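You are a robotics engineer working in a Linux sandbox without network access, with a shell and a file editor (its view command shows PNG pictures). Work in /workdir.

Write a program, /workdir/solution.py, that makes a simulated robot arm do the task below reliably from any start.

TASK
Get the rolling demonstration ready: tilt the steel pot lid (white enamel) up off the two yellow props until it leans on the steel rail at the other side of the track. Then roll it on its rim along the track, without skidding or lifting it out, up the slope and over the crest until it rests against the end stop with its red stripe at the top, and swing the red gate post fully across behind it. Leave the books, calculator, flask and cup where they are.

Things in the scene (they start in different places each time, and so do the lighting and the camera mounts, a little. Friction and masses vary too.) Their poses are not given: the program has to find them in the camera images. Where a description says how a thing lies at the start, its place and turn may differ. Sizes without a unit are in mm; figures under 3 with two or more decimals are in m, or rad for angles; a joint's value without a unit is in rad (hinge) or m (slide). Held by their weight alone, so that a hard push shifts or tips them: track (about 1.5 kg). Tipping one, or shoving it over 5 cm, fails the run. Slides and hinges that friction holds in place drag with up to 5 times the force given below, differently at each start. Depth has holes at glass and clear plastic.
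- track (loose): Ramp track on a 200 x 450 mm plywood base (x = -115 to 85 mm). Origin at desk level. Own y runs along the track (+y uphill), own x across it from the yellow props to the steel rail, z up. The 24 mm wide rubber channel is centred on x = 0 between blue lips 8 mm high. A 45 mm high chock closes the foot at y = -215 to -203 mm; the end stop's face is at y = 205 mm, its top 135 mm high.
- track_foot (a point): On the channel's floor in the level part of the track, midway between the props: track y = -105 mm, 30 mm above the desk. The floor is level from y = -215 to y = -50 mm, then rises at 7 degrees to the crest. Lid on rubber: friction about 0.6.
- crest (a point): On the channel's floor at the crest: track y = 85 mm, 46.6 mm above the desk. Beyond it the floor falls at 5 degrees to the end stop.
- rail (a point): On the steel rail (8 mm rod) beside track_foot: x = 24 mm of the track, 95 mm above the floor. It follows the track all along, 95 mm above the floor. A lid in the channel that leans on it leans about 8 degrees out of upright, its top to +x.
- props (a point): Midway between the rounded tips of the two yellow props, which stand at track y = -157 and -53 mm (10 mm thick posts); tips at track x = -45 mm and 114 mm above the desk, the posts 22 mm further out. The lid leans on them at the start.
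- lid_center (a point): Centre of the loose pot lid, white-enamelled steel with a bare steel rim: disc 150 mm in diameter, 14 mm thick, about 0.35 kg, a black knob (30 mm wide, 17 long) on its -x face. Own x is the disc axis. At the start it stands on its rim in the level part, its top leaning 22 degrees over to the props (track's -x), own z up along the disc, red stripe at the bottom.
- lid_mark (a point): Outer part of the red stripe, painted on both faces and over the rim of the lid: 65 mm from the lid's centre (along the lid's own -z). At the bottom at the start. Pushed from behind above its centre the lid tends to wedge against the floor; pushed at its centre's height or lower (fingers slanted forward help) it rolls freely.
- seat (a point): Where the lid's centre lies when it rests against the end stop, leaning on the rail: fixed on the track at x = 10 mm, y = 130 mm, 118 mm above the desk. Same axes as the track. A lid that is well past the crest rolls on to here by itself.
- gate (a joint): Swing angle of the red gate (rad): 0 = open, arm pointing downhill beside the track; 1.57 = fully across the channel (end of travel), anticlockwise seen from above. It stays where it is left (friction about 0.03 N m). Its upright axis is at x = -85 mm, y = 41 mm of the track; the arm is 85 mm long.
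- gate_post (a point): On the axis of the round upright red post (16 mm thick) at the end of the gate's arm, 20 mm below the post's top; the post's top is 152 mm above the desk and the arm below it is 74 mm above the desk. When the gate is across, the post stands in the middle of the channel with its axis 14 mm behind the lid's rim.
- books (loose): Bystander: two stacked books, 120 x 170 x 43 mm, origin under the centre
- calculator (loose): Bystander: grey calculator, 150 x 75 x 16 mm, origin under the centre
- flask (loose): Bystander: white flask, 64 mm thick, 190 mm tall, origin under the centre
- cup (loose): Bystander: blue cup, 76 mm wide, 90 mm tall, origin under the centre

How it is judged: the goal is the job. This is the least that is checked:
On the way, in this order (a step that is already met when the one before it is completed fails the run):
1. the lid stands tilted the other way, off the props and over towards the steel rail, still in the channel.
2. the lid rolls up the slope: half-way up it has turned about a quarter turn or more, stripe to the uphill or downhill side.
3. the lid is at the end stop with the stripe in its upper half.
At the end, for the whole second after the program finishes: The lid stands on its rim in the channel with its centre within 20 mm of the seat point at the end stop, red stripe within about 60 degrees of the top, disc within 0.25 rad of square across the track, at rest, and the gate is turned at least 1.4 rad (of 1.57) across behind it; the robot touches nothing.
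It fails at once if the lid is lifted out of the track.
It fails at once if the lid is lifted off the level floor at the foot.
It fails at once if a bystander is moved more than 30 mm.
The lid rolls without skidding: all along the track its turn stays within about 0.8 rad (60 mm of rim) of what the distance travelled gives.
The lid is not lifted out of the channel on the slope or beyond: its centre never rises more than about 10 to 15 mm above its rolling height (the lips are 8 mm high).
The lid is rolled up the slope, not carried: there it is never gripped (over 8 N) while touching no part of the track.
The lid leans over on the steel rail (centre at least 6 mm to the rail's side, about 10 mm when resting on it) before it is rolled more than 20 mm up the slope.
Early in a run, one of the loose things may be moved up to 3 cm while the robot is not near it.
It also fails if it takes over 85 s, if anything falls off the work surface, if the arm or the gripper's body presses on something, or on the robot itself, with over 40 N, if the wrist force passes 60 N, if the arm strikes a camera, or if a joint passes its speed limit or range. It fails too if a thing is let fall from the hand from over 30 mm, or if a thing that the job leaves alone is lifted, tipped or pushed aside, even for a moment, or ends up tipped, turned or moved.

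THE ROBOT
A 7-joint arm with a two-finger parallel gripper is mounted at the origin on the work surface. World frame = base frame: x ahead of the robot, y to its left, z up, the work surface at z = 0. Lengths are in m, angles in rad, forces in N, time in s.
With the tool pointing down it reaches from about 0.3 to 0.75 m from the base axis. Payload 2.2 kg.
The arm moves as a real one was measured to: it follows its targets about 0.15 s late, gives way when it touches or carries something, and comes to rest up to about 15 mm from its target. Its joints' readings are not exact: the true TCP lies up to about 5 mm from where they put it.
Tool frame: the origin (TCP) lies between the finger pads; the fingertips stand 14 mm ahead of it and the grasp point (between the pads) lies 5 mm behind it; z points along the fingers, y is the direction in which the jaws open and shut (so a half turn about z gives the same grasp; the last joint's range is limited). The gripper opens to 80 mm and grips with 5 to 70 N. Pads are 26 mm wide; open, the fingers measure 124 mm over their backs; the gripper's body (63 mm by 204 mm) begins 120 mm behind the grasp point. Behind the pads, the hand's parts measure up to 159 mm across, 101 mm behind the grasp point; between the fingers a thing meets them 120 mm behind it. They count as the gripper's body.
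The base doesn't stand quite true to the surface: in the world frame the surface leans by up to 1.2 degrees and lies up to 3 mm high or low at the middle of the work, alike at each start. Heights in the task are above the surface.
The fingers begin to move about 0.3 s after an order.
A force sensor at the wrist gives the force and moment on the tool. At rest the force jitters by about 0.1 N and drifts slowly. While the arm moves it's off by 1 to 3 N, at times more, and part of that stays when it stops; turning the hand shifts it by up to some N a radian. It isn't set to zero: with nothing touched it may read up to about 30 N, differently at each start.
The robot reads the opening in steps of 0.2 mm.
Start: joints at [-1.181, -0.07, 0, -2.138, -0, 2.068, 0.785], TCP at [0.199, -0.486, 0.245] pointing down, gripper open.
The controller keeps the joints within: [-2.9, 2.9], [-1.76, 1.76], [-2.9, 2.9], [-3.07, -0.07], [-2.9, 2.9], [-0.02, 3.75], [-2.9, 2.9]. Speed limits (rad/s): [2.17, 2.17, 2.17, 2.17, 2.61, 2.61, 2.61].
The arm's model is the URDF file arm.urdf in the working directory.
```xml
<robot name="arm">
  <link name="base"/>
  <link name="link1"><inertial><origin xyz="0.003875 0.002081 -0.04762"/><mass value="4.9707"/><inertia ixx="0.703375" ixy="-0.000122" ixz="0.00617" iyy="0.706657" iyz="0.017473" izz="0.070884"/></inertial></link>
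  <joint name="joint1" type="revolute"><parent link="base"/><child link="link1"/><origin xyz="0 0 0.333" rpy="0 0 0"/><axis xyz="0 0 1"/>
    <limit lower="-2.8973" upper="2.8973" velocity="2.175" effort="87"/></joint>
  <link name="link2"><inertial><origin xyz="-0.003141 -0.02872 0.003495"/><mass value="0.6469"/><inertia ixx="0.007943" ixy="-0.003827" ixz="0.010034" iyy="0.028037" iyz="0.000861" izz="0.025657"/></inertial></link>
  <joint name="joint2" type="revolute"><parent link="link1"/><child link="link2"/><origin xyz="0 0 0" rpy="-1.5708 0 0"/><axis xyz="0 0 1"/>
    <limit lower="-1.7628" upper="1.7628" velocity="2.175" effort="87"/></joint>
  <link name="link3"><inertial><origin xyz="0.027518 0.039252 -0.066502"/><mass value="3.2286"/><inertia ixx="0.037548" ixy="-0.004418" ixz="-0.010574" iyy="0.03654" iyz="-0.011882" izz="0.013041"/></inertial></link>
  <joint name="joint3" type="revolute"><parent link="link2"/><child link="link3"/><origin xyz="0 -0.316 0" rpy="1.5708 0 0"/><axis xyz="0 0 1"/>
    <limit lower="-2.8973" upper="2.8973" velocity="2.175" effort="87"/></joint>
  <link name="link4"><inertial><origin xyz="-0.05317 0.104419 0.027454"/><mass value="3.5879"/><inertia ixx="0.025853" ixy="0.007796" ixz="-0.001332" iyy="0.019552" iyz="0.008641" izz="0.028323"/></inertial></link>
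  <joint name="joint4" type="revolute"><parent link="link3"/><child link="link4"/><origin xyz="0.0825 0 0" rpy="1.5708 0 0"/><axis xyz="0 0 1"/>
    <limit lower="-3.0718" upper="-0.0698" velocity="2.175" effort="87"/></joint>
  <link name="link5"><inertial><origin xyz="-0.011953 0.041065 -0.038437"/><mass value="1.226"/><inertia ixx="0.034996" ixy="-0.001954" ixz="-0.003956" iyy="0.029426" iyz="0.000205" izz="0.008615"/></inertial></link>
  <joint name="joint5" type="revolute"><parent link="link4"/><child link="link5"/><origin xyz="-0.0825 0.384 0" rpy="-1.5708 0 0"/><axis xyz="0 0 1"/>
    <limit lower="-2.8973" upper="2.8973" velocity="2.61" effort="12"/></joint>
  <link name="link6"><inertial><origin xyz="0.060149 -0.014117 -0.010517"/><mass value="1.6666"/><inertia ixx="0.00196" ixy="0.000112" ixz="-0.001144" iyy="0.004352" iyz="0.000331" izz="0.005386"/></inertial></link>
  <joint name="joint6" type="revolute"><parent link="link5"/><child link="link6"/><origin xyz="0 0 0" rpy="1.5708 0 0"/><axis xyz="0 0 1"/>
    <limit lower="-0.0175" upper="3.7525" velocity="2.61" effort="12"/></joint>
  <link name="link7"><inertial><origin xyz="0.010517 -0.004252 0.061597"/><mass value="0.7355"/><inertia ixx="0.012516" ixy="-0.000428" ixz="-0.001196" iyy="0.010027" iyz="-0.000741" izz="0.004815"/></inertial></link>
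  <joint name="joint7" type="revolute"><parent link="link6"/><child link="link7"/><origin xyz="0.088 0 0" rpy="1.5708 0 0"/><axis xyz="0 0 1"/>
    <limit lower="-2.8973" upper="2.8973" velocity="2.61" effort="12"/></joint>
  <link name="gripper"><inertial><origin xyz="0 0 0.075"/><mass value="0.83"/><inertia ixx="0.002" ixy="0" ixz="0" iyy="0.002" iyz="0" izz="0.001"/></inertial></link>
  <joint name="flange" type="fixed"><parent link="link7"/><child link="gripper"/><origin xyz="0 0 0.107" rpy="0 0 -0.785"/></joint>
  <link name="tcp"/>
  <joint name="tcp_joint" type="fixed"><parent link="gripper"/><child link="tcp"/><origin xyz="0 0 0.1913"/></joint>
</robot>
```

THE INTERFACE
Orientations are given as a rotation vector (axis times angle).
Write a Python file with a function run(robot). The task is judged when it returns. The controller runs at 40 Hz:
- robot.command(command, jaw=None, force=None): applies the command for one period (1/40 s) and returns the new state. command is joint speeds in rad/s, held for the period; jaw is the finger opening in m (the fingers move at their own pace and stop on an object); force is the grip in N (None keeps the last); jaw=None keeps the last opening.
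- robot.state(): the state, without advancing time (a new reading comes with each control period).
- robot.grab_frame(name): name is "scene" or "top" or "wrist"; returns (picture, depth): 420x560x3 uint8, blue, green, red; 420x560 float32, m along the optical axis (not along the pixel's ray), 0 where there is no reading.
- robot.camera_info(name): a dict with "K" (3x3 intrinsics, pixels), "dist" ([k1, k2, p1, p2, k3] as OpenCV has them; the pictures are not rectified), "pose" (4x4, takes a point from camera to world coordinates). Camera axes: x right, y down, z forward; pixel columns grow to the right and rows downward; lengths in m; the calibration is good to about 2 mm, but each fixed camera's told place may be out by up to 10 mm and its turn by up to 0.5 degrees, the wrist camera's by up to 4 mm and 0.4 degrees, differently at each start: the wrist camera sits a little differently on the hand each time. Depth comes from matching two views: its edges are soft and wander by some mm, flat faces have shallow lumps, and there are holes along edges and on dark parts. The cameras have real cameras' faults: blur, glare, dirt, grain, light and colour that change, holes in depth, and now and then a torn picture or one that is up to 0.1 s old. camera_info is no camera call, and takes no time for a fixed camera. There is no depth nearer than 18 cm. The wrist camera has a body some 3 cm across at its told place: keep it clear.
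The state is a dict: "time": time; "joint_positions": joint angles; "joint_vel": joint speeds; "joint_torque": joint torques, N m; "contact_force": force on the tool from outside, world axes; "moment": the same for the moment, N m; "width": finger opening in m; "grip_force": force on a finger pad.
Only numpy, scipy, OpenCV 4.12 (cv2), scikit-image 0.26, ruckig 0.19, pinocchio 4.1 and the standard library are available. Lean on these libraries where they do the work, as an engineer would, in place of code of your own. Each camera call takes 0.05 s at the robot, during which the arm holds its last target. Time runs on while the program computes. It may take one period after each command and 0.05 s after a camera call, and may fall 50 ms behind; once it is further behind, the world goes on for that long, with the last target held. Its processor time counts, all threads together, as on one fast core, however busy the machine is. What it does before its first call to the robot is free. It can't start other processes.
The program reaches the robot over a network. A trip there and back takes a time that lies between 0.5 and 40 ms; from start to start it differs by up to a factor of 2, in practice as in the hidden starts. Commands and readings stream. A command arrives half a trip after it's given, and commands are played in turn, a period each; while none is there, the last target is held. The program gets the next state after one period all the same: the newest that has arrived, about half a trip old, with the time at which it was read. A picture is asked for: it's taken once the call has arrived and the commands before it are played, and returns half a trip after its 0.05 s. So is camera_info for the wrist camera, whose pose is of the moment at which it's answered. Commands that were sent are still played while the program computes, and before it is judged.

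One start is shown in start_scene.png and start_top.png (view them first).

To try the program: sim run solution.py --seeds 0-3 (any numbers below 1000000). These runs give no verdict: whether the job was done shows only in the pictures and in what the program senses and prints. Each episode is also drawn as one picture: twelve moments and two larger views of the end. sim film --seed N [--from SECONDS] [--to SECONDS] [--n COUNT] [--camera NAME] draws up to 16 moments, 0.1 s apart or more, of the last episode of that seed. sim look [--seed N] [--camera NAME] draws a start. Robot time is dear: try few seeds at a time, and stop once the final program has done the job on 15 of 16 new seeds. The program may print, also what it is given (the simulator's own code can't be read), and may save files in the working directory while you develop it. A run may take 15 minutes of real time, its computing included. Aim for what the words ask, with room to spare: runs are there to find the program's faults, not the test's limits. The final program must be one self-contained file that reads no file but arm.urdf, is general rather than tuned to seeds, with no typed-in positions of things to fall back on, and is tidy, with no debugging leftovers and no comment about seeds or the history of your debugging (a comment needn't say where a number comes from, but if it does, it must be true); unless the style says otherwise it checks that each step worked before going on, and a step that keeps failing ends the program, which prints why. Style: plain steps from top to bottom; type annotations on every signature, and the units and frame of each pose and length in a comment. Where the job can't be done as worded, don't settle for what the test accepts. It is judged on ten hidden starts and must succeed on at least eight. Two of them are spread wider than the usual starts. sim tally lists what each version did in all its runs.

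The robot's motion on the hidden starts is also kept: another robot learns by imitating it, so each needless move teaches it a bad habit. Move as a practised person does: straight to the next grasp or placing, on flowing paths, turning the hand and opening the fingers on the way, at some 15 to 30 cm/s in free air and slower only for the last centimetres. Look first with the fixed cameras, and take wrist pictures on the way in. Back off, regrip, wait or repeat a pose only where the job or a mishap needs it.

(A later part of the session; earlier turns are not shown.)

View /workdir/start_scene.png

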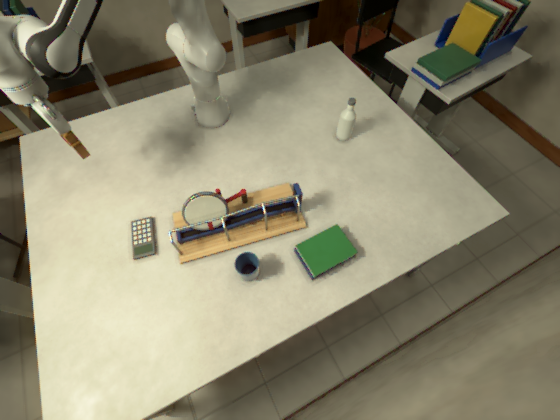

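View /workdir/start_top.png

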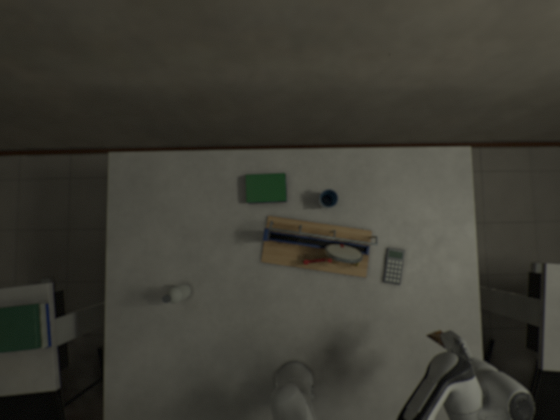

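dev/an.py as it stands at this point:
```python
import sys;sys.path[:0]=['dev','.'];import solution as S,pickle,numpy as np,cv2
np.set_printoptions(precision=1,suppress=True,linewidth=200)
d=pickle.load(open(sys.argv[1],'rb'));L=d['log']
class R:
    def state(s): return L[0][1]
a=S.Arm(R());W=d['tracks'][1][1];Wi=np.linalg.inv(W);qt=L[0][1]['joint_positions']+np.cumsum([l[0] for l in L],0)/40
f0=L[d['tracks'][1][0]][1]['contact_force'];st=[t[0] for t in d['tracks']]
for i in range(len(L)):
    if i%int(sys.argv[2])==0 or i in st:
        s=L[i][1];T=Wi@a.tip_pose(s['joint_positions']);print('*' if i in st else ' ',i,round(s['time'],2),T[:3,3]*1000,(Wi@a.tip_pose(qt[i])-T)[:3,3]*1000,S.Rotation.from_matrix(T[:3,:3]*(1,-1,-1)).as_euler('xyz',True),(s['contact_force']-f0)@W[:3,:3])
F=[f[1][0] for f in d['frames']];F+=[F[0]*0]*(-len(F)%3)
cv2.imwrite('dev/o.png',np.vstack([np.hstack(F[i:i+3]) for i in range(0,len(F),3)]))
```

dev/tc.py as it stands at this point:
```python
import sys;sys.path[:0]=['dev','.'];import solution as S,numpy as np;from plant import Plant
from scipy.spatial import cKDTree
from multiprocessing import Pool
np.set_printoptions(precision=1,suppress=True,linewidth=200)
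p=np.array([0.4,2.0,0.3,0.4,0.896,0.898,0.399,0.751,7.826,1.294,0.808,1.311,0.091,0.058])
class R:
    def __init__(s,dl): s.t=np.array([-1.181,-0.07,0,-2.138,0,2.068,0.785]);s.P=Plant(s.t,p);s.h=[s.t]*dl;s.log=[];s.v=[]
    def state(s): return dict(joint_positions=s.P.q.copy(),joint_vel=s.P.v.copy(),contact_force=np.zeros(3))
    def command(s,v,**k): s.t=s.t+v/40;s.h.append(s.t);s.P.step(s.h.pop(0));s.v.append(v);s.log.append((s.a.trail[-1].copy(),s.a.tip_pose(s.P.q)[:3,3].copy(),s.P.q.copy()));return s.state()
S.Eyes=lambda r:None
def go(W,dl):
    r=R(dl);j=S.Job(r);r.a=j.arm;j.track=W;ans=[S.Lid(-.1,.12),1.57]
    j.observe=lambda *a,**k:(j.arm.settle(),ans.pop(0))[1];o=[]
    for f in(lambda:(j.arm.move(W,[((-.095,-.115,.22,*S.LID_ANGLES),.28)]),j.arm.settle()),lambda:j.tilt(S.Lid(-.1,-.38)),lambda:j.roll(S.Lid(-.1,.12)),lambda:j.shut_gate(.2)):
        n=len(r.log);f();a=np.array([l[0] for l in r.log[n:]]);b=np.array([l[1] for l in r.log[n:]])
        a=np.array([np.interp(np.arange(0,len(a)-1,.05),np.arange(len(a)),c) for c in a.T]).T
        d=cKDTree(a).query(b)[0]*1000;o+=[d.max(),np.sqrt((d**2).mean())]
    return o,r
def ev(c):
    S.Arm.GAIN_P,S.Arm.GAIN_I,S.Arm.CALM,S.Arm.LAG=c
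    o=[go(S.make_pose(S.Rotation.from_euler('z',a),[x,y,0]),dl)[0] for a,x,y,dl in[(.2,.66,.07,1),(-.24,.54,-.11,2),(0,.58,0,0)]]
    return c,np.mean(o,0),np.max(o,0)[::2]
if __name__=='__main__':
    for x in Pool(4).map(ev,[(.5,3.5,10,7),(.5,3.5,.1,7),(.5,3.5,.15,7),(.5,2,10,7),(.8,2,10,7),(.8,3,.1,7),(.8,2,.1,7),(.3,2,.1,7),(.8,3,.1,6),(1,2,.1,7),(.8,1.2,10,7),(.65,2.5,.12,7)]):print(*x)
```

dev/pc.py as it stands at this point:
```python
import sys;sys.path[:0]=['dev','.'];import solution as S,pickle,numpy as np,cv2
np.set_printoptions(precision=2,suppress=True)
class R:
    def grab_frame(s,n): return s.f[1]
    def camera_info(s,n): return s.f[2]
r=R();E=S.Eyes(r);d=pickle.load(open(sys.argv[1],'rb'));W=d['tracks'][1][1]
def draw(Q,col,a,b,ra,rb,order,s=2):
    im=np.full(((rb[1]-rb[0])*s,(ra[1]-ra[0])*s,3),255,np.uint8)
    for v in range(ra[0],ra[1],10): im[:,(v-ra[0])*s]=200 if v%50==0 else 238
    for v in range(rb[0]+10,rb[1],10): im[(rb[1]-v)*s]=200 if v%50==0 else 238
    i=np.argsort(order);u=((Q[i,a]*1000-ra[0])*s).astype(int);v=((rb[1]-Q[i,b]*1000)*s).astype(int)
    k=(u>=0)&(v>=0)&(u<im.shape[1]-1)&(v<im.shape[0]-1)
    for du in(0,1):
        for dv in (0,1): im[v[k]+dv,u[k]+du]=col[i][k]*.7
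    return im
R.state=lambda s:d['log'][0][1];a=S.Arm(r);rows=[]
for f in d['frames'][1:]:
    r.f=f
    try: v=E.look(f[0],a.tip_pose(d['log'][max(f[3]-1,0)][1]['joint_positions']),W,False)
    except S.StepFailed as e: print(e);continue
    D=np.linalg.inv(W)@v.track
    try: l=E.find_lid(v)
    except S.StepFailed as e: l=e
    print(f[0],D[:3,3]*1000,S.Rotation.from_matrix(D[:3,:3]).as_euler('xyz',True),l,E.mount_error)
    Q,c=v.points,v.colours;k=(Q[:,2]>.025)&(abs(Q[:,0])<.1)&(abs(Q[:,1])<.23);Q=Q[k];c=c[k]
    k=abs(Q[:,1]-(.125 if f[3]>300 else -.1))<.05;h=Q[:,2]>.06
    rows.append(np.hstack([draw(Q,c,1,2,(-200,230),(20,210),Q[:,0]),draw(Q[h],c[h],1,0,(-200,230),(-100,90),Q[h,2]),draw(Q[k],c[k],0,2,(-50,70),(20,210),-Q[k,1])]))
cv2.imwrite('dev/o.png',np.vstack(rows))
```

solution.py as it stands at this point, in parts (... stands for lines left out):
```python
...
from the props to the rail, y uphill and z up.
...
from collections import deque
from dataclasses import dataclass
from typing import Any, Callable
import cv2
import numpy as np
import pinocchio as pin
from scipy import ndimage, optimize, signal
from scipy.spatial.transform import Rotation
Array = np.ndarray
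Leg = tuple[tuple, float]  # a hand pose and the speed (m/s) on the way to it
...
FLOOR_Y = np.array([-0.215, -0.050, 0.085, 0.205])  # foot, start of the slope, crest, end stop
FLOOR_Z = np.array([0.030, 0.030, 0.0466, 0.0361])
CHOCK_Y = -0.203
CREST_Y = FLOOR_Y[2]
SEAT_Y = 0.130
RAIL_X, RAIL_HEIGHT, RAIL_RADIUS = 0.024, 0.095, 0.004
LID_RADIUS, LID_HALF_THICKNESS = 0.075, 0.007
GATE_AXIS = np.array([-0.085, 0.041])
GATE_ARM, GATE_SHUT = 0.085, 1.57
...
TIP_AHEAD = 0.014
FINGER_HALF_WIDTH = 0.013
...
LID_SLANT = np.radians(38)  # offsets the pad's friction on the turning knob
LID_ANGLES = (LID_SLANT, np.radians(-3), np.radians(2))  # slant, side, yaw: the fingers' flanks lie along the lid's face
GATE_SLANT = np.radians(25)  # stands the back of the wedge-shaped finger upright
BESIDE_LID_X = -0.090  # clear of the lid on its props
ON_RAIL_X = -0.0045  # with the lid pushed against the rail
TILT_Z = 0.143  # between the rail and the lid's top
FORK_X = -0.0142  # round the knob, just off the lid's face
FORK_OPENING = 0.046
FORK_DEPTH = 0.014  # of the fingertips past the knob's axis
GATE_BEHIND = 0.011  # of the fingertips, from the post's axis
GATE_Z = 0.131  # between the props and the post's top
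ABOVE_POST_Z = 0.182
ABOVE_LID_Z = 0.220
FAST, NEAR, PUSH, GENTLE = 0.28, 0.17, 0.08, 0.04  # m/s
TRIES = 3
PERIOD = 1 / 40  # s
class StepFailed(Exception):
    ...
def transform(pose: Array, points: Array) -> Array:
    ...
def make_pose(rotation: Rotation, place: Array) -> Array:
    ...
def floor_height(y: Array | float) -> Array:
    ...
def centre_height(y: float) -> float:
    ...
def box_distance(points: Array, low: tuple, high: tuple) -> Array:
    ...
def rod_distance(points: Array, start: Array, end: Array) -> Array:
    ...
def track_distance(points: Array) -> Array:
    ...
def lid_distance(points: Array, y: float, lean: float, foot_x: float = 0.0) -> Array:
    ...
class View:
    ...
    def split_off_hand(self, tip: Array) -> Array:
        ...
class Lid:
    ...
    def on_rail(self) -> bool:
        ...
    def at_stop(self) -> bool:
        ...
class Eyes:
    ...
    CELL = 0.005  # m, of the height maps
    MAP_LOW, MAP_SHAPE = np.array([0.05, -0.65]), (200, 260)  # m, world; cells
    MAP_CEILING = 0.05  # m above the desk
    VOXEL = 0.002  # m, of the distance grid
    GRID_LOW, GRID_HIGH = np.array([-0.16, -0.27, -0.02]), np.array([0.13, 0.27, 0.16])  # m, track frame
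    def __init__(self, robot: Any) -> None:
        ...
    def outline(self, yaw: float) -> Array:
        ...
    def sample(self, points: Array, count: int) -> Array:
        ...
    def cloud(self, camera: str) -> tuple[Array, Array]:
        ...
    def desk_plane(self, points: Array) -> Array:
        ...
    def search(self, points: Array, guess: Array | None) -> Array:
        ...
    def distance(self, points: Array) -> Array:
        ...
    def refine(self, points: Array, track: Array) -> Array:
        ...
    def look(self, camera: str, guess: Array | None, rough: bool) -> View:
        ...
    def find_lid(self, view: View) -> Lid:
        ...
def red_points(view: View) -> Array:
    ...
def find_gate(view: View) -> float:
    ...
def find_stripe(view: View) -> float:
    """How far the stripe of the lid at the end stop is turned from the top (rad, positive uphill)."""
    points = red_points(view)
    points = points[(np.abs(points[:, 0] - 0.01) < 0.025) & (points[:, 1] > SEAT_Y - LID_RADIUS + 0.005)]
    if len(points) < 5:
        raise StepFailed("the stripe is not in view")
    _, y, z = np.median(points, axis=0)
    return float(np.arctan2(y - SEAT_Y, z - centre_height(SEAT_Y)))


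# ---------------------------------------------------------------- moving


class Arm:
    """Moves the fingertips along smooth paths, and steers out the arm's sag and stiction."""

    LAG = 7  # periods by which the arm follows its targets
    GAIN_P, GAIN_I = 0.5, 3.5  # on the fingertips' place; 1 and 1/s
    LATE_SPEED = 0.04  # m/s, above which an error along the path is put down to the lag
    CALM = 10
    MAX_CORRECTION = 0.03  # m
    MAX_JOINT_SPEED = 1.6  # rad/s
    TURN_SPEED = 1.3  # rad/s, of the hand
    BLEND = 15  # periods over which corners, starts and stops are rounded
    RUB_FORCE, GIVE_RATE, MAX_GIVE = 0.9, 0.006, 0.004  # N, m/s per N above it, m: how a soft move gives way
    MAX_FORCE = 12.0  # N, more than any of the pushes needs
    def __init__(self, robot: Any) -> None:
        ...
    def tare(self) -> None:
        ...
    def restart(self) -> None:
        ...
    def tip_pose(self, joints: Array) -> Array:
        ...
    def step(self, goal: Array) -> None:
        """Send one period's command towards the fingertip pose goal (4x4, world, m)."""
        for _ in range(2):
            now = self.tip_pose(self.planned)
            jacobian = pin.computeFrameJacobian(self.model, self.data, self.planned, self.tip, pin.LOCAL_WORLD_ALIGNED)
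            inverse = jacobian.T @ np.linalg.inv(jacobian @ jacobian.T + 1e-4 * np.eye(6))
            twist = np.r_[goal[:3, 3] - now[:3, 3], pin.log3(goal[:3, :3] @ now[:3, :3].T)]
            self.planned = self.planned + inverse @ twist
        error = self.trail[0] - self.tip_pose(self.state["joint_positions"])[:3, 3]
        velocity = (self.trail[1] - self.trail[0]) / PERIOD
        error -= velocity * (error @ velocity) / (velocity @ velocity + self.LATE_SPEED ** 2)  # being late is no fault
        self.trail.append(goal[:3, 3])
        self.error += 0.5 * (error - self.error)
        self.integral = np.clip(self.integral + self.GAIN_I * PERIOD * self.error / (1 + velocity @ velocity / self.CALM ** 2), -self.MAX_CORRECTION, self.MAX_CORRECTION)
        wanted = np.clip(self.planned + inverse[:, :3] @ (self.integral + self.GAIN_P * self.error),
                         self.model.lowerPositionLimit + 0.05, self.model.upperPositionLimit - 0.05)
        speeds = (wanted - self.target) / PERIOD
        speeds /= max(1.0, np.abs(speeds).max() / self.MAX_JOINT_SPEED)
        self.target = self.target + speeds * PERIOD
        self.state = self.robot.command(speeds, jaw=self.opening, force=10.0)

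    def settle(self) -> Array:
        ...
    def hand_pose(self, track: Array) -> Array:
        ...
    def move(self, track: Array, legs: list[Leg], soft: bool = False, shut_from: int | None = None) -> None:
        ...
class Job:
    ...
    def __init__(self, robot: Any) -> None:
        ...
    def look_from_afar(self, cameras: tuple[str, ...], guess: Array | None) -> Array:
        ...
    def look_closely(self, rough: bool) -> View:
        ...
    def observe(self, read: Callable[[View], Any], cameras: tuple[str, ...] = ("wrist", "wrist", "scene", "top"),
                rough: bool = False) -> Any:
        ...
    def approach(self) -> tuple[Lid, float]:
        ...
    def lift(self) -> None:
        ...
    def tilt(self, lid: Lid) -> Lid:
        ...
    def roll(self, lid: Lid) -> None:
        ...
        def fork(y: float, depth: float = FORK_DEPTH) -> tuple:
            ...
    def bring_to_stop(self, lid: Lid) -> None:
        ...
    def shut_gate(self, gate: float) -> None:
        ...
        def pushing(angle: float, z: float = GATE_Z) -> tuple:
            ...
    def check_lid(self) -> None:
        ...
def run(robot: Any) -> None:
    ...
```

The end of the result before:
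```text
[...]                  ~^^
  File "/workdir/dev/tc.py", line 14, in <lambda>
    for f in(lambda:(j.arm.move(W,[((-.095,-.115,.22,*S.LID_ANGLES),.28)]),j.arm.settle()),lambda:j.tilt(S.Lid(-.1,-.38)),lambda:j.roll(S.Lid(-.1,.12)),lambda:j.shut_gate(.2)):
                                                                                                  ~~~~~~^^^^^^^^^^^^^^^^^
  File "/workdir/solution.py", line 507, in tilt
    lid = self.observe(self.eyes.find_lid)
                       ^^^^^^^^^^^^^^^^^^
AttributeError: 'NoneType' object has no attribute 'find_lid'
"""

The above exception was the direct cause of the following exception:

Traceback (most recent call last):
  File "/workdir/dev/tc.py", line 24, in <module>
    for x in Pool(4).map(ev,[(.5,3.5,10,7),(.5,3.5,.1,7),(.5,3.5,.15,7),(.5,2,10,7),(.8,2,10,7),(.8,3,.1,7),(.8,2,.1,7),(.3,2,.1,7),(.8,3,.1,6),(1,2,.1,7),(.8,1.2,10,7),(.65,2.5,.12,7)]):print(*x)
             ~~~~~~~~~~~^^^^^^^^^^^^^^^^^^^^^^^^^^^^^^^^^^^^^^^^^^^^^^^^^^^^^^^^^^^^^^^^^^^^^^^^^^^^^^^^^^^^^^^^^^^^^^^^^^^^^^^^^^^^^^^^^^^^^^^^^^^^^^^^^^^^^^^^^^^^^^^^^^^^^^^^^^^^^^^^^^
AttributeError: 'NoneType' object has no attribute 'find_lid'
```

```bash
cd /workdir; sed -i 's/S.Eyes=lambda r:None/import types;S.Eyes=lambda r:types.SimpleNamespace(find_lid=None)/' dev/tc.py; OMP_NUM_THREADS=1 python dev/tc.py
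```

```text
(0.5, 3.5, 10, 7) [7.5 3.2 7.1 3.  8.3 2.5 8.4 3.8] [ 7.9  7.3 10.9  9.1]
(0.5, 3.5, 0.1, 7) [7.8 3.3 7.4 3.3 7.5 2.3 8.6 3.8] [8.1 7.6 9.4 9.1]
(0.5, 3.5, 0.15, 7) [7.8 3.2 7.3 3.1 7.9 2.4 8.5 3.8] [ 8.   7.5 10.2  9. ]
(0.5, 2, 10, 7) [7.7 3.2 7.1 3.2 6.6 2.3 8.4 3.9] [8.  7.5 7.8 8.8]
(0.8, 2, 10, 7) [7.3 2.8 6.4 2.7 5.8 1.9 8.  3.5] [7.6 6.7 7.  9.1]
(0.8, 3, 0.1, 7) [7.4 3.  6.4 2.8 6.2 1.9 7.8 3.5] [7.7 6.6 7.7 8.4]
(0.8, 2, 0.1, 7) [7.4 3.  6.4 2.8 5.6 1.8 7.7 3.6] [7.7 6.7 6.3 8.1]
(0.3, 2, 0.1, 7) [8.3 3.8 7.8 3.8 6.5 2.4 9.3 4.5] [8.4 8.1 7.  9.7]
(0.8, 3, 0.1, 6) [7.4 3.  6.4 2.8 6.4 2.  8.2 3.5] [7.7 6.7 8.1 9.6]
(1, 2, 0.1, 7) [7.1 2.8 5.8 2.6 5.3 1.7 7.5 3.4] [7.5 6.1 6.2 8.4]
(0.8, 1.2, 10, 7) [7.3 2.9 6.5 2.9 5.2 1.8 8.  3.6] [7.7 6.9 5.7 8.6]
(0.65, 2.5, 0.12, 7) [7.6 3.1 6.8 3.  6.3 2.  8.  3.7] [7.9 7.1 7.5 8.5]
```

```bash
cd /workdir; sed -i 's| / (1 + velocity @ velocity / self.CALM \*\* 2),|,|; /CALM = 10/d; s/GAIN_P, GAIN_I = 0.5, 3.5/GAIN_P, GAIN_I = 0.7, 2.0/' solution.py
cat > dev/fs.py <<'E'
import sys;sys.path[:0]=['dev','.'];import pickle,numpy as np,re
np.set_printoptions(precision=1,suppress=True,linewidth=200)
for f in re.findall(r'/workdir/dev/r_\w+.pkl',open(sys.argv[1]).read()):
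    d=pickle.load(open(f,'rb'));L=d['log'];st=[t[0] for t in d['tracks']]+[len(L)];W=d['tracks'][1][1]
    F=(np.array([l[1]['contact_force'] for l in L])-L[st[1]][1]['contact_force'])@W[:3,:3]
    print(f[-12:],*[F[a:b].min(0)[:2] for a,b in zip(st[1:],st[2:])],'roll mean',F[st[2]+70:st[3]].mean(0),'late in roll peak',F[st[2]+40:st[3]].min(0))
E
cat solution.py dev/wrap.txt > dev/try.py; sim run dev/try.py --seeds 3-6 | tee dev/out.txt; python dev/fs.py dev/out.txt
```

```text
seed 3: ran (17.42 s, 0.76 s of it while the program computed)
  peaks (forces smoothed over 0.04 s; joint_speed as a share of its limit): {'wrist_N': 2.37, 'joint_speed': 0.4}
  printed:
      shift [-0.7 -4.8  3.7] wrist turn [ 0.5 -0.5  1.3] flank 0.5
      [wrist] lid y -108 lean -21.6
      gate 0.25
      shift [-0.1  0.4  0. ] wrist turn [ 0.4 -0.5  1.3] flank 0.5
      [wrist] lid y -108 lean 7.1
      [scene] lid y 124 lean 5.7
      shift [-0.1 -0.6  0.4] wrist turn [ 0.4 -0.2  1.3] flank 0.5
      gate 1.58
      shift [0.2 0.3 0.2] wrist turn [ 0.4 -0.2  1.4] flank 0.5
      [wrist] lid y 128 lean 9.2
    Done: the gate is across and the lid is at y = 0.128 m, leaning 9 degrees, its stripe 0 degrees from the top.
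    /workdir/dev/r_39ef4363.pkl
seed 4: ran (17.05 s, 0.61 s of it while the program computed)
  peaks (forces smoothed over 0.04 s; joint_speed as a share of its limit): {'wrist_N': 5.67, 'joint_speed': 0.52}
  printed:
      shift [ 8.   2.4 -8.3] wrist turn [ 0.3 -1.   1.5] flank 1.0
      [wrist] lid y -110 lean -21.6
      gate 0.30
      shift [ 0.1 -0.2  0.5] wrist turn [ 0.3 -1.   1.4] flank 1.0
      [wrist] lid y -108 lean 7.2
      [scene] lid y 126 lean 9.3
      shift [-0.1 -1.  -0.4] wrist turn [ 0.2 -0.6  1.6] flank 1.0
      gate 1.59
      shift [ 0.2  0.1 -0. ] wrist turn [ 0.2 -0.6  1.6] flank 1.0
      [wrist] lid y 129 lean 0.3
    Done: the gate is across and the lid is at y = 0.129 m, leaning 0 degrees, its stripe 1 degrees from the top.
    /workdir/dev/r_75d642e4.pkl
seed 5: ran (17.72 s, 0.66 s of it while the program computed)
  peaks (forces smoothed over 0.04 s; joint_speed as a share of its limit): {'wrist_N': 2.6, 'joint_speed': 0.44}
  printed:
      shift [-1.1  1.3 -3.9] wrist turn [ 0.  -0.6  0.9] flank 3.4
      [wrist] lid y -110 lean -21.9
      gate 0.04
      shift [ 0.2 -0.5  0.2] wrist turn [-0.1 -0.6  0.8] flank 3.4
      [wrist] lid y -109 lean 7.2
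      [scene] lid y 129 lean 4.1
      shift [ 0.9 -0.3 -0.3] wrist turn [-0.1 -0.3  1.1] flank 3.4
      gate 1.59
      shift [0.2 0.3 0. ] wrist turn [-0.1 -0.3  1. ] flank 3.4
      [wrist] lid y 129 lean 5.7
    Done: the gate is across and the lid is at y = 0.129 m, leaning 6 degrees, its stripe -1 degrees from the top.
    /workdir/dev/r_b9384d6d.pkl
seed 6: ran (23.71 s, 0.67 s of it while the program computed)
  peaks (forces smoothed over 0.04 s; joint_speed as a share of its limit): {'wrist_N': 2.7, 'joint_speed': 0.43}
  printed:
      shift [-2.2 -7.2  2.9] wrist turn [ 0.4 -0.5  0.9] flank 0.2
      [wrist] lid y -102 lean -21.7
      gate 0.25
      shift [ 0.3 -0.9 -0.3] wrist turn [ 0.3 -0.5  0.9] flank 0.2
      [wrist] lid y -101 lean 7.2
      [scene] lid y 124 lean 10.1
      shift [0.6 0.6 0.8] wrist turn [ 0.3 -0.2  1. ] flank 0.2
      gate 1.49
      shift [-0.1  0.4  0.2] wrist turn [ 0.3 -0.1  1.1] flank 0.2
      gate 1.48
      shift [ 0.2 -0.1 -0.1] wrist turn [ 0.3 -0.2  1.1] flank 0.2
      gate 1.49
      shift [ 0.1 -0.2  0. ] wrist turn [ 0.3 -0.2  1.1] flank 0.2
      [wrist] lid y 130 lean 0.1
    Done: the gate is across and the lid is at y = 0.130 m, leaning 0 degrees, its stripe -3 degrees from the top.
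    /workdir/dev/r_6e5cb141.pkl
seed 3 drawn, picture: /workdir/pics/film_18_3.png
seed 4 drawn, picture: /workdir/pics/film_18_4.png
seed 5 drawn, picture: /workdir/pics/film_18_5.png
seed 6 drawn, picture: /workdir/pics/film_18_6.png
4 run
39ef4363.pkl [-2.2 -1. ] [-1.3 -1.6] [-2.6 -2.6] [-0.7 -1.3] roll mean [-0.1 -0.4  0.3] late in roll peak [-0.9 -1.6 -0.7]
75d642e4.pkl [-4.7 -1.2] [-4.4 -1.7] [-4. -3.] [-0.4 -2.2] roll mean [ 0.4 -0.7 -0.1] late in roll peak [-0.6 -1.7 -0.9]
b9384d6d.pkl [-2.3 -0.8] [-2.1 -2.1] [-3.  -1.7] [-0.9 -1.5] roll mean [ 0.2 -0.7  0.2] late in roll peak [-2.1 -2.1 -1.1]
6e5cb141.pkl [-3.2 -1.3] [-3.3 -1.9] [-2.1 -2.7] [-0.9 -1.7] [-2.2 -2.7] [-0.9 -1.4] [-1.6 -3. ] [-1.1 -1.8] roll mean [-0.5 -0.7  0.3] late in roll peak [-1.6 -1.9 -1. ]
```

```bash
cd /workdir; python - <<'E'
p=open('dev/pc.py').read()
p=p.replace("v=E.look(f[0],a.tip_pose(d['log'][max(f[3]-1,0)][1]['joint_positions']),W,False)","v=E.look(f[0],W,f[0]!='wrist');v.split_off_hand(np.linalg.inv(W)@a.tip_pose(d['log'][max(f[3]-1,0)][1]['joint_positions']))").replace(",E.mount_error)",")").replace("d['frames'][1:]","d['frames'][3:7]")
open('dev/pc.py','w').write(p)
E
python dev/an.py dev/r_6e5cb141.pkl 5 | sed -n 68,135p; cp dev/o.png dev/o2.png; python dev/pc.py dev/r_6e5cb141.pkl
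```

View /workdir/dev/o.png

View /workdir/dev/o2.png

```text
  325 8.9 [-17.8  87.9 109.6] [ 1.1 11.5  2.6] [38.6  3.7  3.9] [-0.7 -1.1  0.3]
  330 9.03 [-18.1  96.7 110.1] [ 1.4 10.2  1.3] [38.6  3.7  3.9] [-0.2 -0.4  0.7]
  335 9.15 [-18.4 104.5 109.4] [2.  9.9 1.3] [38.6  3.7  3.9] [-0.9 -0.5  0.6]
  340 9.28 [-18.4 112.  108.5] [2.3 9.8 1.6] [38.6  3.7  3.8] [-0.5 -0.7  0.2]
  345 9.4 [-18.3 119.8 108. ] [2.2 9.5 1.5] [38.7  3.7  3.8] [-0.1 -0.4 -0.1]
  350 9.53 [-18.2 127.5 107.6] [2.1 9.1 1. ] [38.7  3.7  3.9] [-0.7 -0.3  0.1]
  355 9.65 [-18.2 134.9 106.9] [2.2 7.5 1.1] [38.7  3.7  3.8] [-0.3 -0.   0.1]
  360 9.78 [-18.3 141.3 106.2] [2.5 3.  1.7] [38.6  3.7  3.8] [-0.5  0.2  0.3]
  365 9.9 [-18.2 144.2 105.7] [ 2.4 -0.1  2.3] [38.5  3.7  3.8] [-0.8  0.6  0.2]
* 368 10.14 [-17.6 143.9 105.6] [1.6 0.2 2.5] [38.5  3.6  3.7] [-0.7  0.2  0.2]
  370 10.19 [-17.6 143.9 105.6] [1.4 0.3 2.6] [38.5  3.6  3.7] [-0.8  0.   0.4]
  375 10.32 [-17.6 143.9 105.6] [ 0.6 -0.6  3.7] [38.5  3.6  3.7] [-0.8  0.1  0.4]
  380 10.44 [-17.6 143.9 105.7] [-2.6 -4.4  8.4] [38.5  3.6  3.7] [-0.6 -0.  -0.1]
  385 10.57 [-17.6 142.3 107.3] [-8.  -9.1 14.7] [38.2  3.4  3.6] [-0.3  0.1 -0.1]
  390 10.69 [-17.5 135.3 111.7] [-16.3 -10.2  22.5] [37.7  3.   3. ] [-0.2 -0.7 -0.5]
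  395 10.82 [-22.2 126.1 121.4] [-21.5 -11.2  28.4] [37.4  3.   2.5] [ 0.3 -0.3 -0.8]
  400 10.94 [-30.6 115.8 137.3] [-20.6 -14.3  26.6] [37.4  3.1  2.2] [-1.1 -0.1  0.4]
  405 11.07 [-38.5 102.5 154.4] [-19.6 -18.5  16.5] [37.2  3.   1.4] [-0.6  0.7  1.1]
  410 11.19 [-46.5  84.6 164.1] [-19.3 -19.4  10.6] [36.6  2.8 -1.4] [ 1.8 -1.   0.2]
  415 11.32 [-58.7  69.8 169.7] [-11.1 -25.5   7. ] [36.2  3.5 -7.4] [-0.6 -0.2 -0. ]
  420 11.44 [-65.9  52.7 172.9] [ -7.2 -29.4   4.6] [ 34.6   3.4 -15.5] [-0.6  0.1  0.3]
  425 11.57 [-70.1  33.8 174.6] [ -9.5 -30.5   4.5] [ 32.4   2.9 -24.4] [ 0.1 -0.   0.5]
  430 11.69 [-75.6  14.6 175.8] [-11.  -31.    5.7] [ 30.4   2.5 -33.4] [ 2.1  0.  -0.4]
  435 11.82 [-82.1  -3.8 177.6] [ -9.9 -30.1   3.5] [ 28.4   2.3 -42.5] [1.1 0.1 0.5]
  440 11.94 [-88.1 -20.5 179.3] [ -5.8 -21.3 -10. ] [ 26.5   1.8 -50.9] [ 0.4 -1.   1. ]
  445 12.07 [-94.4 -31.7 173.1] [  0.9 -16.4 -21.1] [ 25.2   1.1 -56.5] [ 0.3 -0.2  1.1]
  450 12.19 [-99.8 -39.3 158.6] [ 14.2 -10.2 -20.6] [ 24.5   0.6 -59.2] [0.6 0.4 0.2]
  455 12.32 [-98.8 -45.  144.5] [23.6 -0.1 -9.5] [ 24.2   0.5 -60.8] [ 0.9 -0.4 -0.3]
  460 12.44 [-89.8 -43.9 136.2] [22.8  1.4 -4.6] [ 24.1   0.6 -61. ] [ 1.6 -0.  -0.3]
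  465 12.57 [-78.6 -40.2 133.2] [21.8 -2.3 -2.1] [ 24.1   0.6 -60.7] [ 1.3  0.7 -0.4]
  470 12.69 [-67.9 -37.7 132.9] [21.2 -3.2 -1.7] [ 24.6   0.6 -59.4] [-1.3 -0.5 -0.9]
  475 12.82 [-56.4 -38.6 133.7] [18.6  3.2 -3.4] [ 24.7  -0.3 -55.7] [-1.8  0.1  0.1]
  480 12.94 [-45.1 -36.3 133.5] [14.5  9.4 -4.2] [ 24.5  -0.9 -50.1] [-0.2 -0.5  1. ]
  485 13.07 [-34.9 -30.7 132.9] [10.8 11.5 -3.9] [ 24.5  -1.  -43.7] [ 1.  -2.   0.3]
  490 13.19 [-26.3 -23.9 132.1] [ 8.  12.8 -3.1] [ 24.4  -1.1 -37.1] [ 0.1 -1.3 -0.1]
  495 13.32 [-19.2 -16.3 131.6] [ 5.9 13.7 -2.5] [ 24.2  -1.1 -30.3] [ 0.6 -2.7 -0.6]
  500 13.44 [-13.7  -9.5 131.5] [ 4.5 16.2 -2.4] [ 24.1  -1.1 -23.5] [-0.2 -2.  -0.2]
  505 13.57 [ -9.1  -2.1 131.4] [ 2.7 18.3 -2.5] [ 24.1  -1.  -16.8] [ 0.1 -2.6  0.3]
  510 13.69 [ -4.7   8.2 131. ] [-0.1 15.4 -2. ] [ 24.   -1.  -10.2] [ 0.6 -2.2  0.1]
  515 13.82 [ -1.5  18.1 130.2] [-2.9 10.6 -0.8] [24.2 -0.9 -5.4] [ 0.8 -1.   1.3]
  520 13.94 [ -0.3  24.2 129.2] [-4.1  7.3  1.1] [24.3 -0.8 -3.1] [ 0.3 -1.5  0.2]
  525 14.07 [  0.   26.9 129.4] [-4.7  5.8  1.4] [24.4 -0.9 -2.3] [ 0.5 -1.7 -0.5]
* 530 14.19 [ -0.1  28.  129.6] [-4.7  5.5  1.4] [24.4 -0.9 -1.9] [ 0.6 -1.5 -0.4]
  535 14.32 [ -0.2  28.6 129.6] [-5.1  4.6  1.8] [24.4 -0.9 -1.8] [ 0.6 -1.4 -0.4]
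  540 14.44 [ -0.3  28.8 129.6] [-6.6  0.8  4.3] [24.4 -0.9 -1.8] [ 0.5 -1.4 -0.5]
  545 14.57 [ -0.4  28.8 130. ] [-9.8 -6.7  9.7] [24.4 -0.9 -1.7] [ 0.3 -0.9 -0.7]
  550 14.69 [ -2.1  26.2 132.2] [-11.5 -10.9  19.8] [24.8 -0.6 -1.5] [ 0.2  0.4 -0.8]
  555 14.82 [ -4.   18.6 140.6] [-14.3  -8.9  29.6] [25.1 -0.5 -1.4] [-0.6 -0.3 -1.2]
  560 14.94 [ -6.5  11.  157.9] [-17.3  -4.6  32.9] [25.2 -0.4 -1.4] [-0.7 -0.4 -0.6]
  565 15.07 [-11.6   6.3 180.1] [-16.4  -2.   29.8] [25.  -0.4 -1.1] [ 0.2 -0.7  0.3]
  570 15.19 [-17.7   4.  201.7] [-11.2  -1.8  17.5] [24.7 -0.6 -0.7] [ 0.1  0.2 -0.1]
  575 15.32 [-21.8   2.  216. ] [-6.1 -1.1  4.6] [24.3 -0.8 -0.5] [-0.5 -0.2  1. ]
* 580 15.51 [-23.2   0.8 218.9] [-3.9 -0.1  2.1] [24.2 -0.8 -0.6] [-0.3 -0.1 -0.3]
  585 15.63 [-23.2   0.6 218.9] [-3.4  0.1  2.6] [24.2 -0.8 -0.6] [-0.2  0.  -0.2]
  590 15.76 [-23.2   0.6 218.9] [-5.  -2.5  5.9] [24.2 -0.8 -0.6] [-0.3  0.1 -0.3]
  595 15.88 [-23.4  -0.4 219.7] [-9.  -7.2 11.7] [24.3 -0.7 -0.7] [-0.   0.5 -0.8]
  600 16.01 [-24.4  -4.6 223.8] [-15.  -12.4  10. ] [24.7 -0.5 -1. ] [-0.   0.2 -0.2]
  605 16.13 [-28.7 -13.6 228.5] [-20.8 -18.    1.9] [25.  -0.4 -1.2] [-0.6  0.3  0.8]
  610 16.26 [-36.8 -27.9 229. ] [-15.4  -9.6  -9. ] [25.1 -0.3 -1.3] [ 0.7 -0.3  0.3]
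  615 16.38 [-46.3 -38.5 221.9] [  7.6  16.4 -17.5] [25.5  0.3 -2. ] [-0.8 -2.7  0.5]
  620 16.51 [-47.6 -30.8 209.8] [ 30.6  26.3 -22. ] [25.4  0.8 -3.2] [-2.2 -1.4  0.3]
  625 16.63 [-31.   -9.1 194.4] [ 23.9  10.8 -25.1] [24.8  0.6 -6.2] [ 0.8 -0.5  0.2]
  630 16.76 [-17.6   5.2 176.1] [ 13.6  -1.7 -26.3] [24.2  0.4 -8.4] [ 0.7  1.9 -0.6]
  635 16.88 [-13.5   4.3 155.8] [ 11.8   5.5 -18.2] [24.3  0.7 -9.5] [-0.3  0.  -0.2]
  640 17.01 [-11.6   7.1 139.9] [12.  10.9 -4.9] [25.   1.1 -8.9] [-1.3 -2.2 -1.9]
  645 17.13 [ -6.4  16.7 134.5] [ 8.7  6.1 -1.4] [25.4  0.8 -5.7] [-0.4  0.5 -0.7]
  650 17.26 [  0.4  23.7 134.4] [-0.1  3.9 -2.5] [25.1  0.2 -3.2] [0.1 0.7 0.3]
  655 17.38 [  1.1  27.8 133.1] [-2.5  1.6 -1.3] [25.1  0.1 -2.1] [-0.2  0.5 -0.3]
wrist [0.05 0.19 0.35] [ 0.31 -0.49  0.9 ] Lid(y=-0.10210491352797016, lean=0.12671951929863962)
scene [ 2.16  5.95 -3.13] [ 0.16 -0.24  0.22] Lid(y=0.12510555642032706, lean=0.18070627235464046)
wrist [1.98 1.34 0.57] [ 0.27 -0.21  1.04] Lid(y=0.12953372756323528, lean=0.0027548981560869407)
wrist [1.49 1.61 0.7 ] [ 0.27 -0.17  1.16] Lid(y=0.12947934230832636, lean=0.008547726410549319)
```

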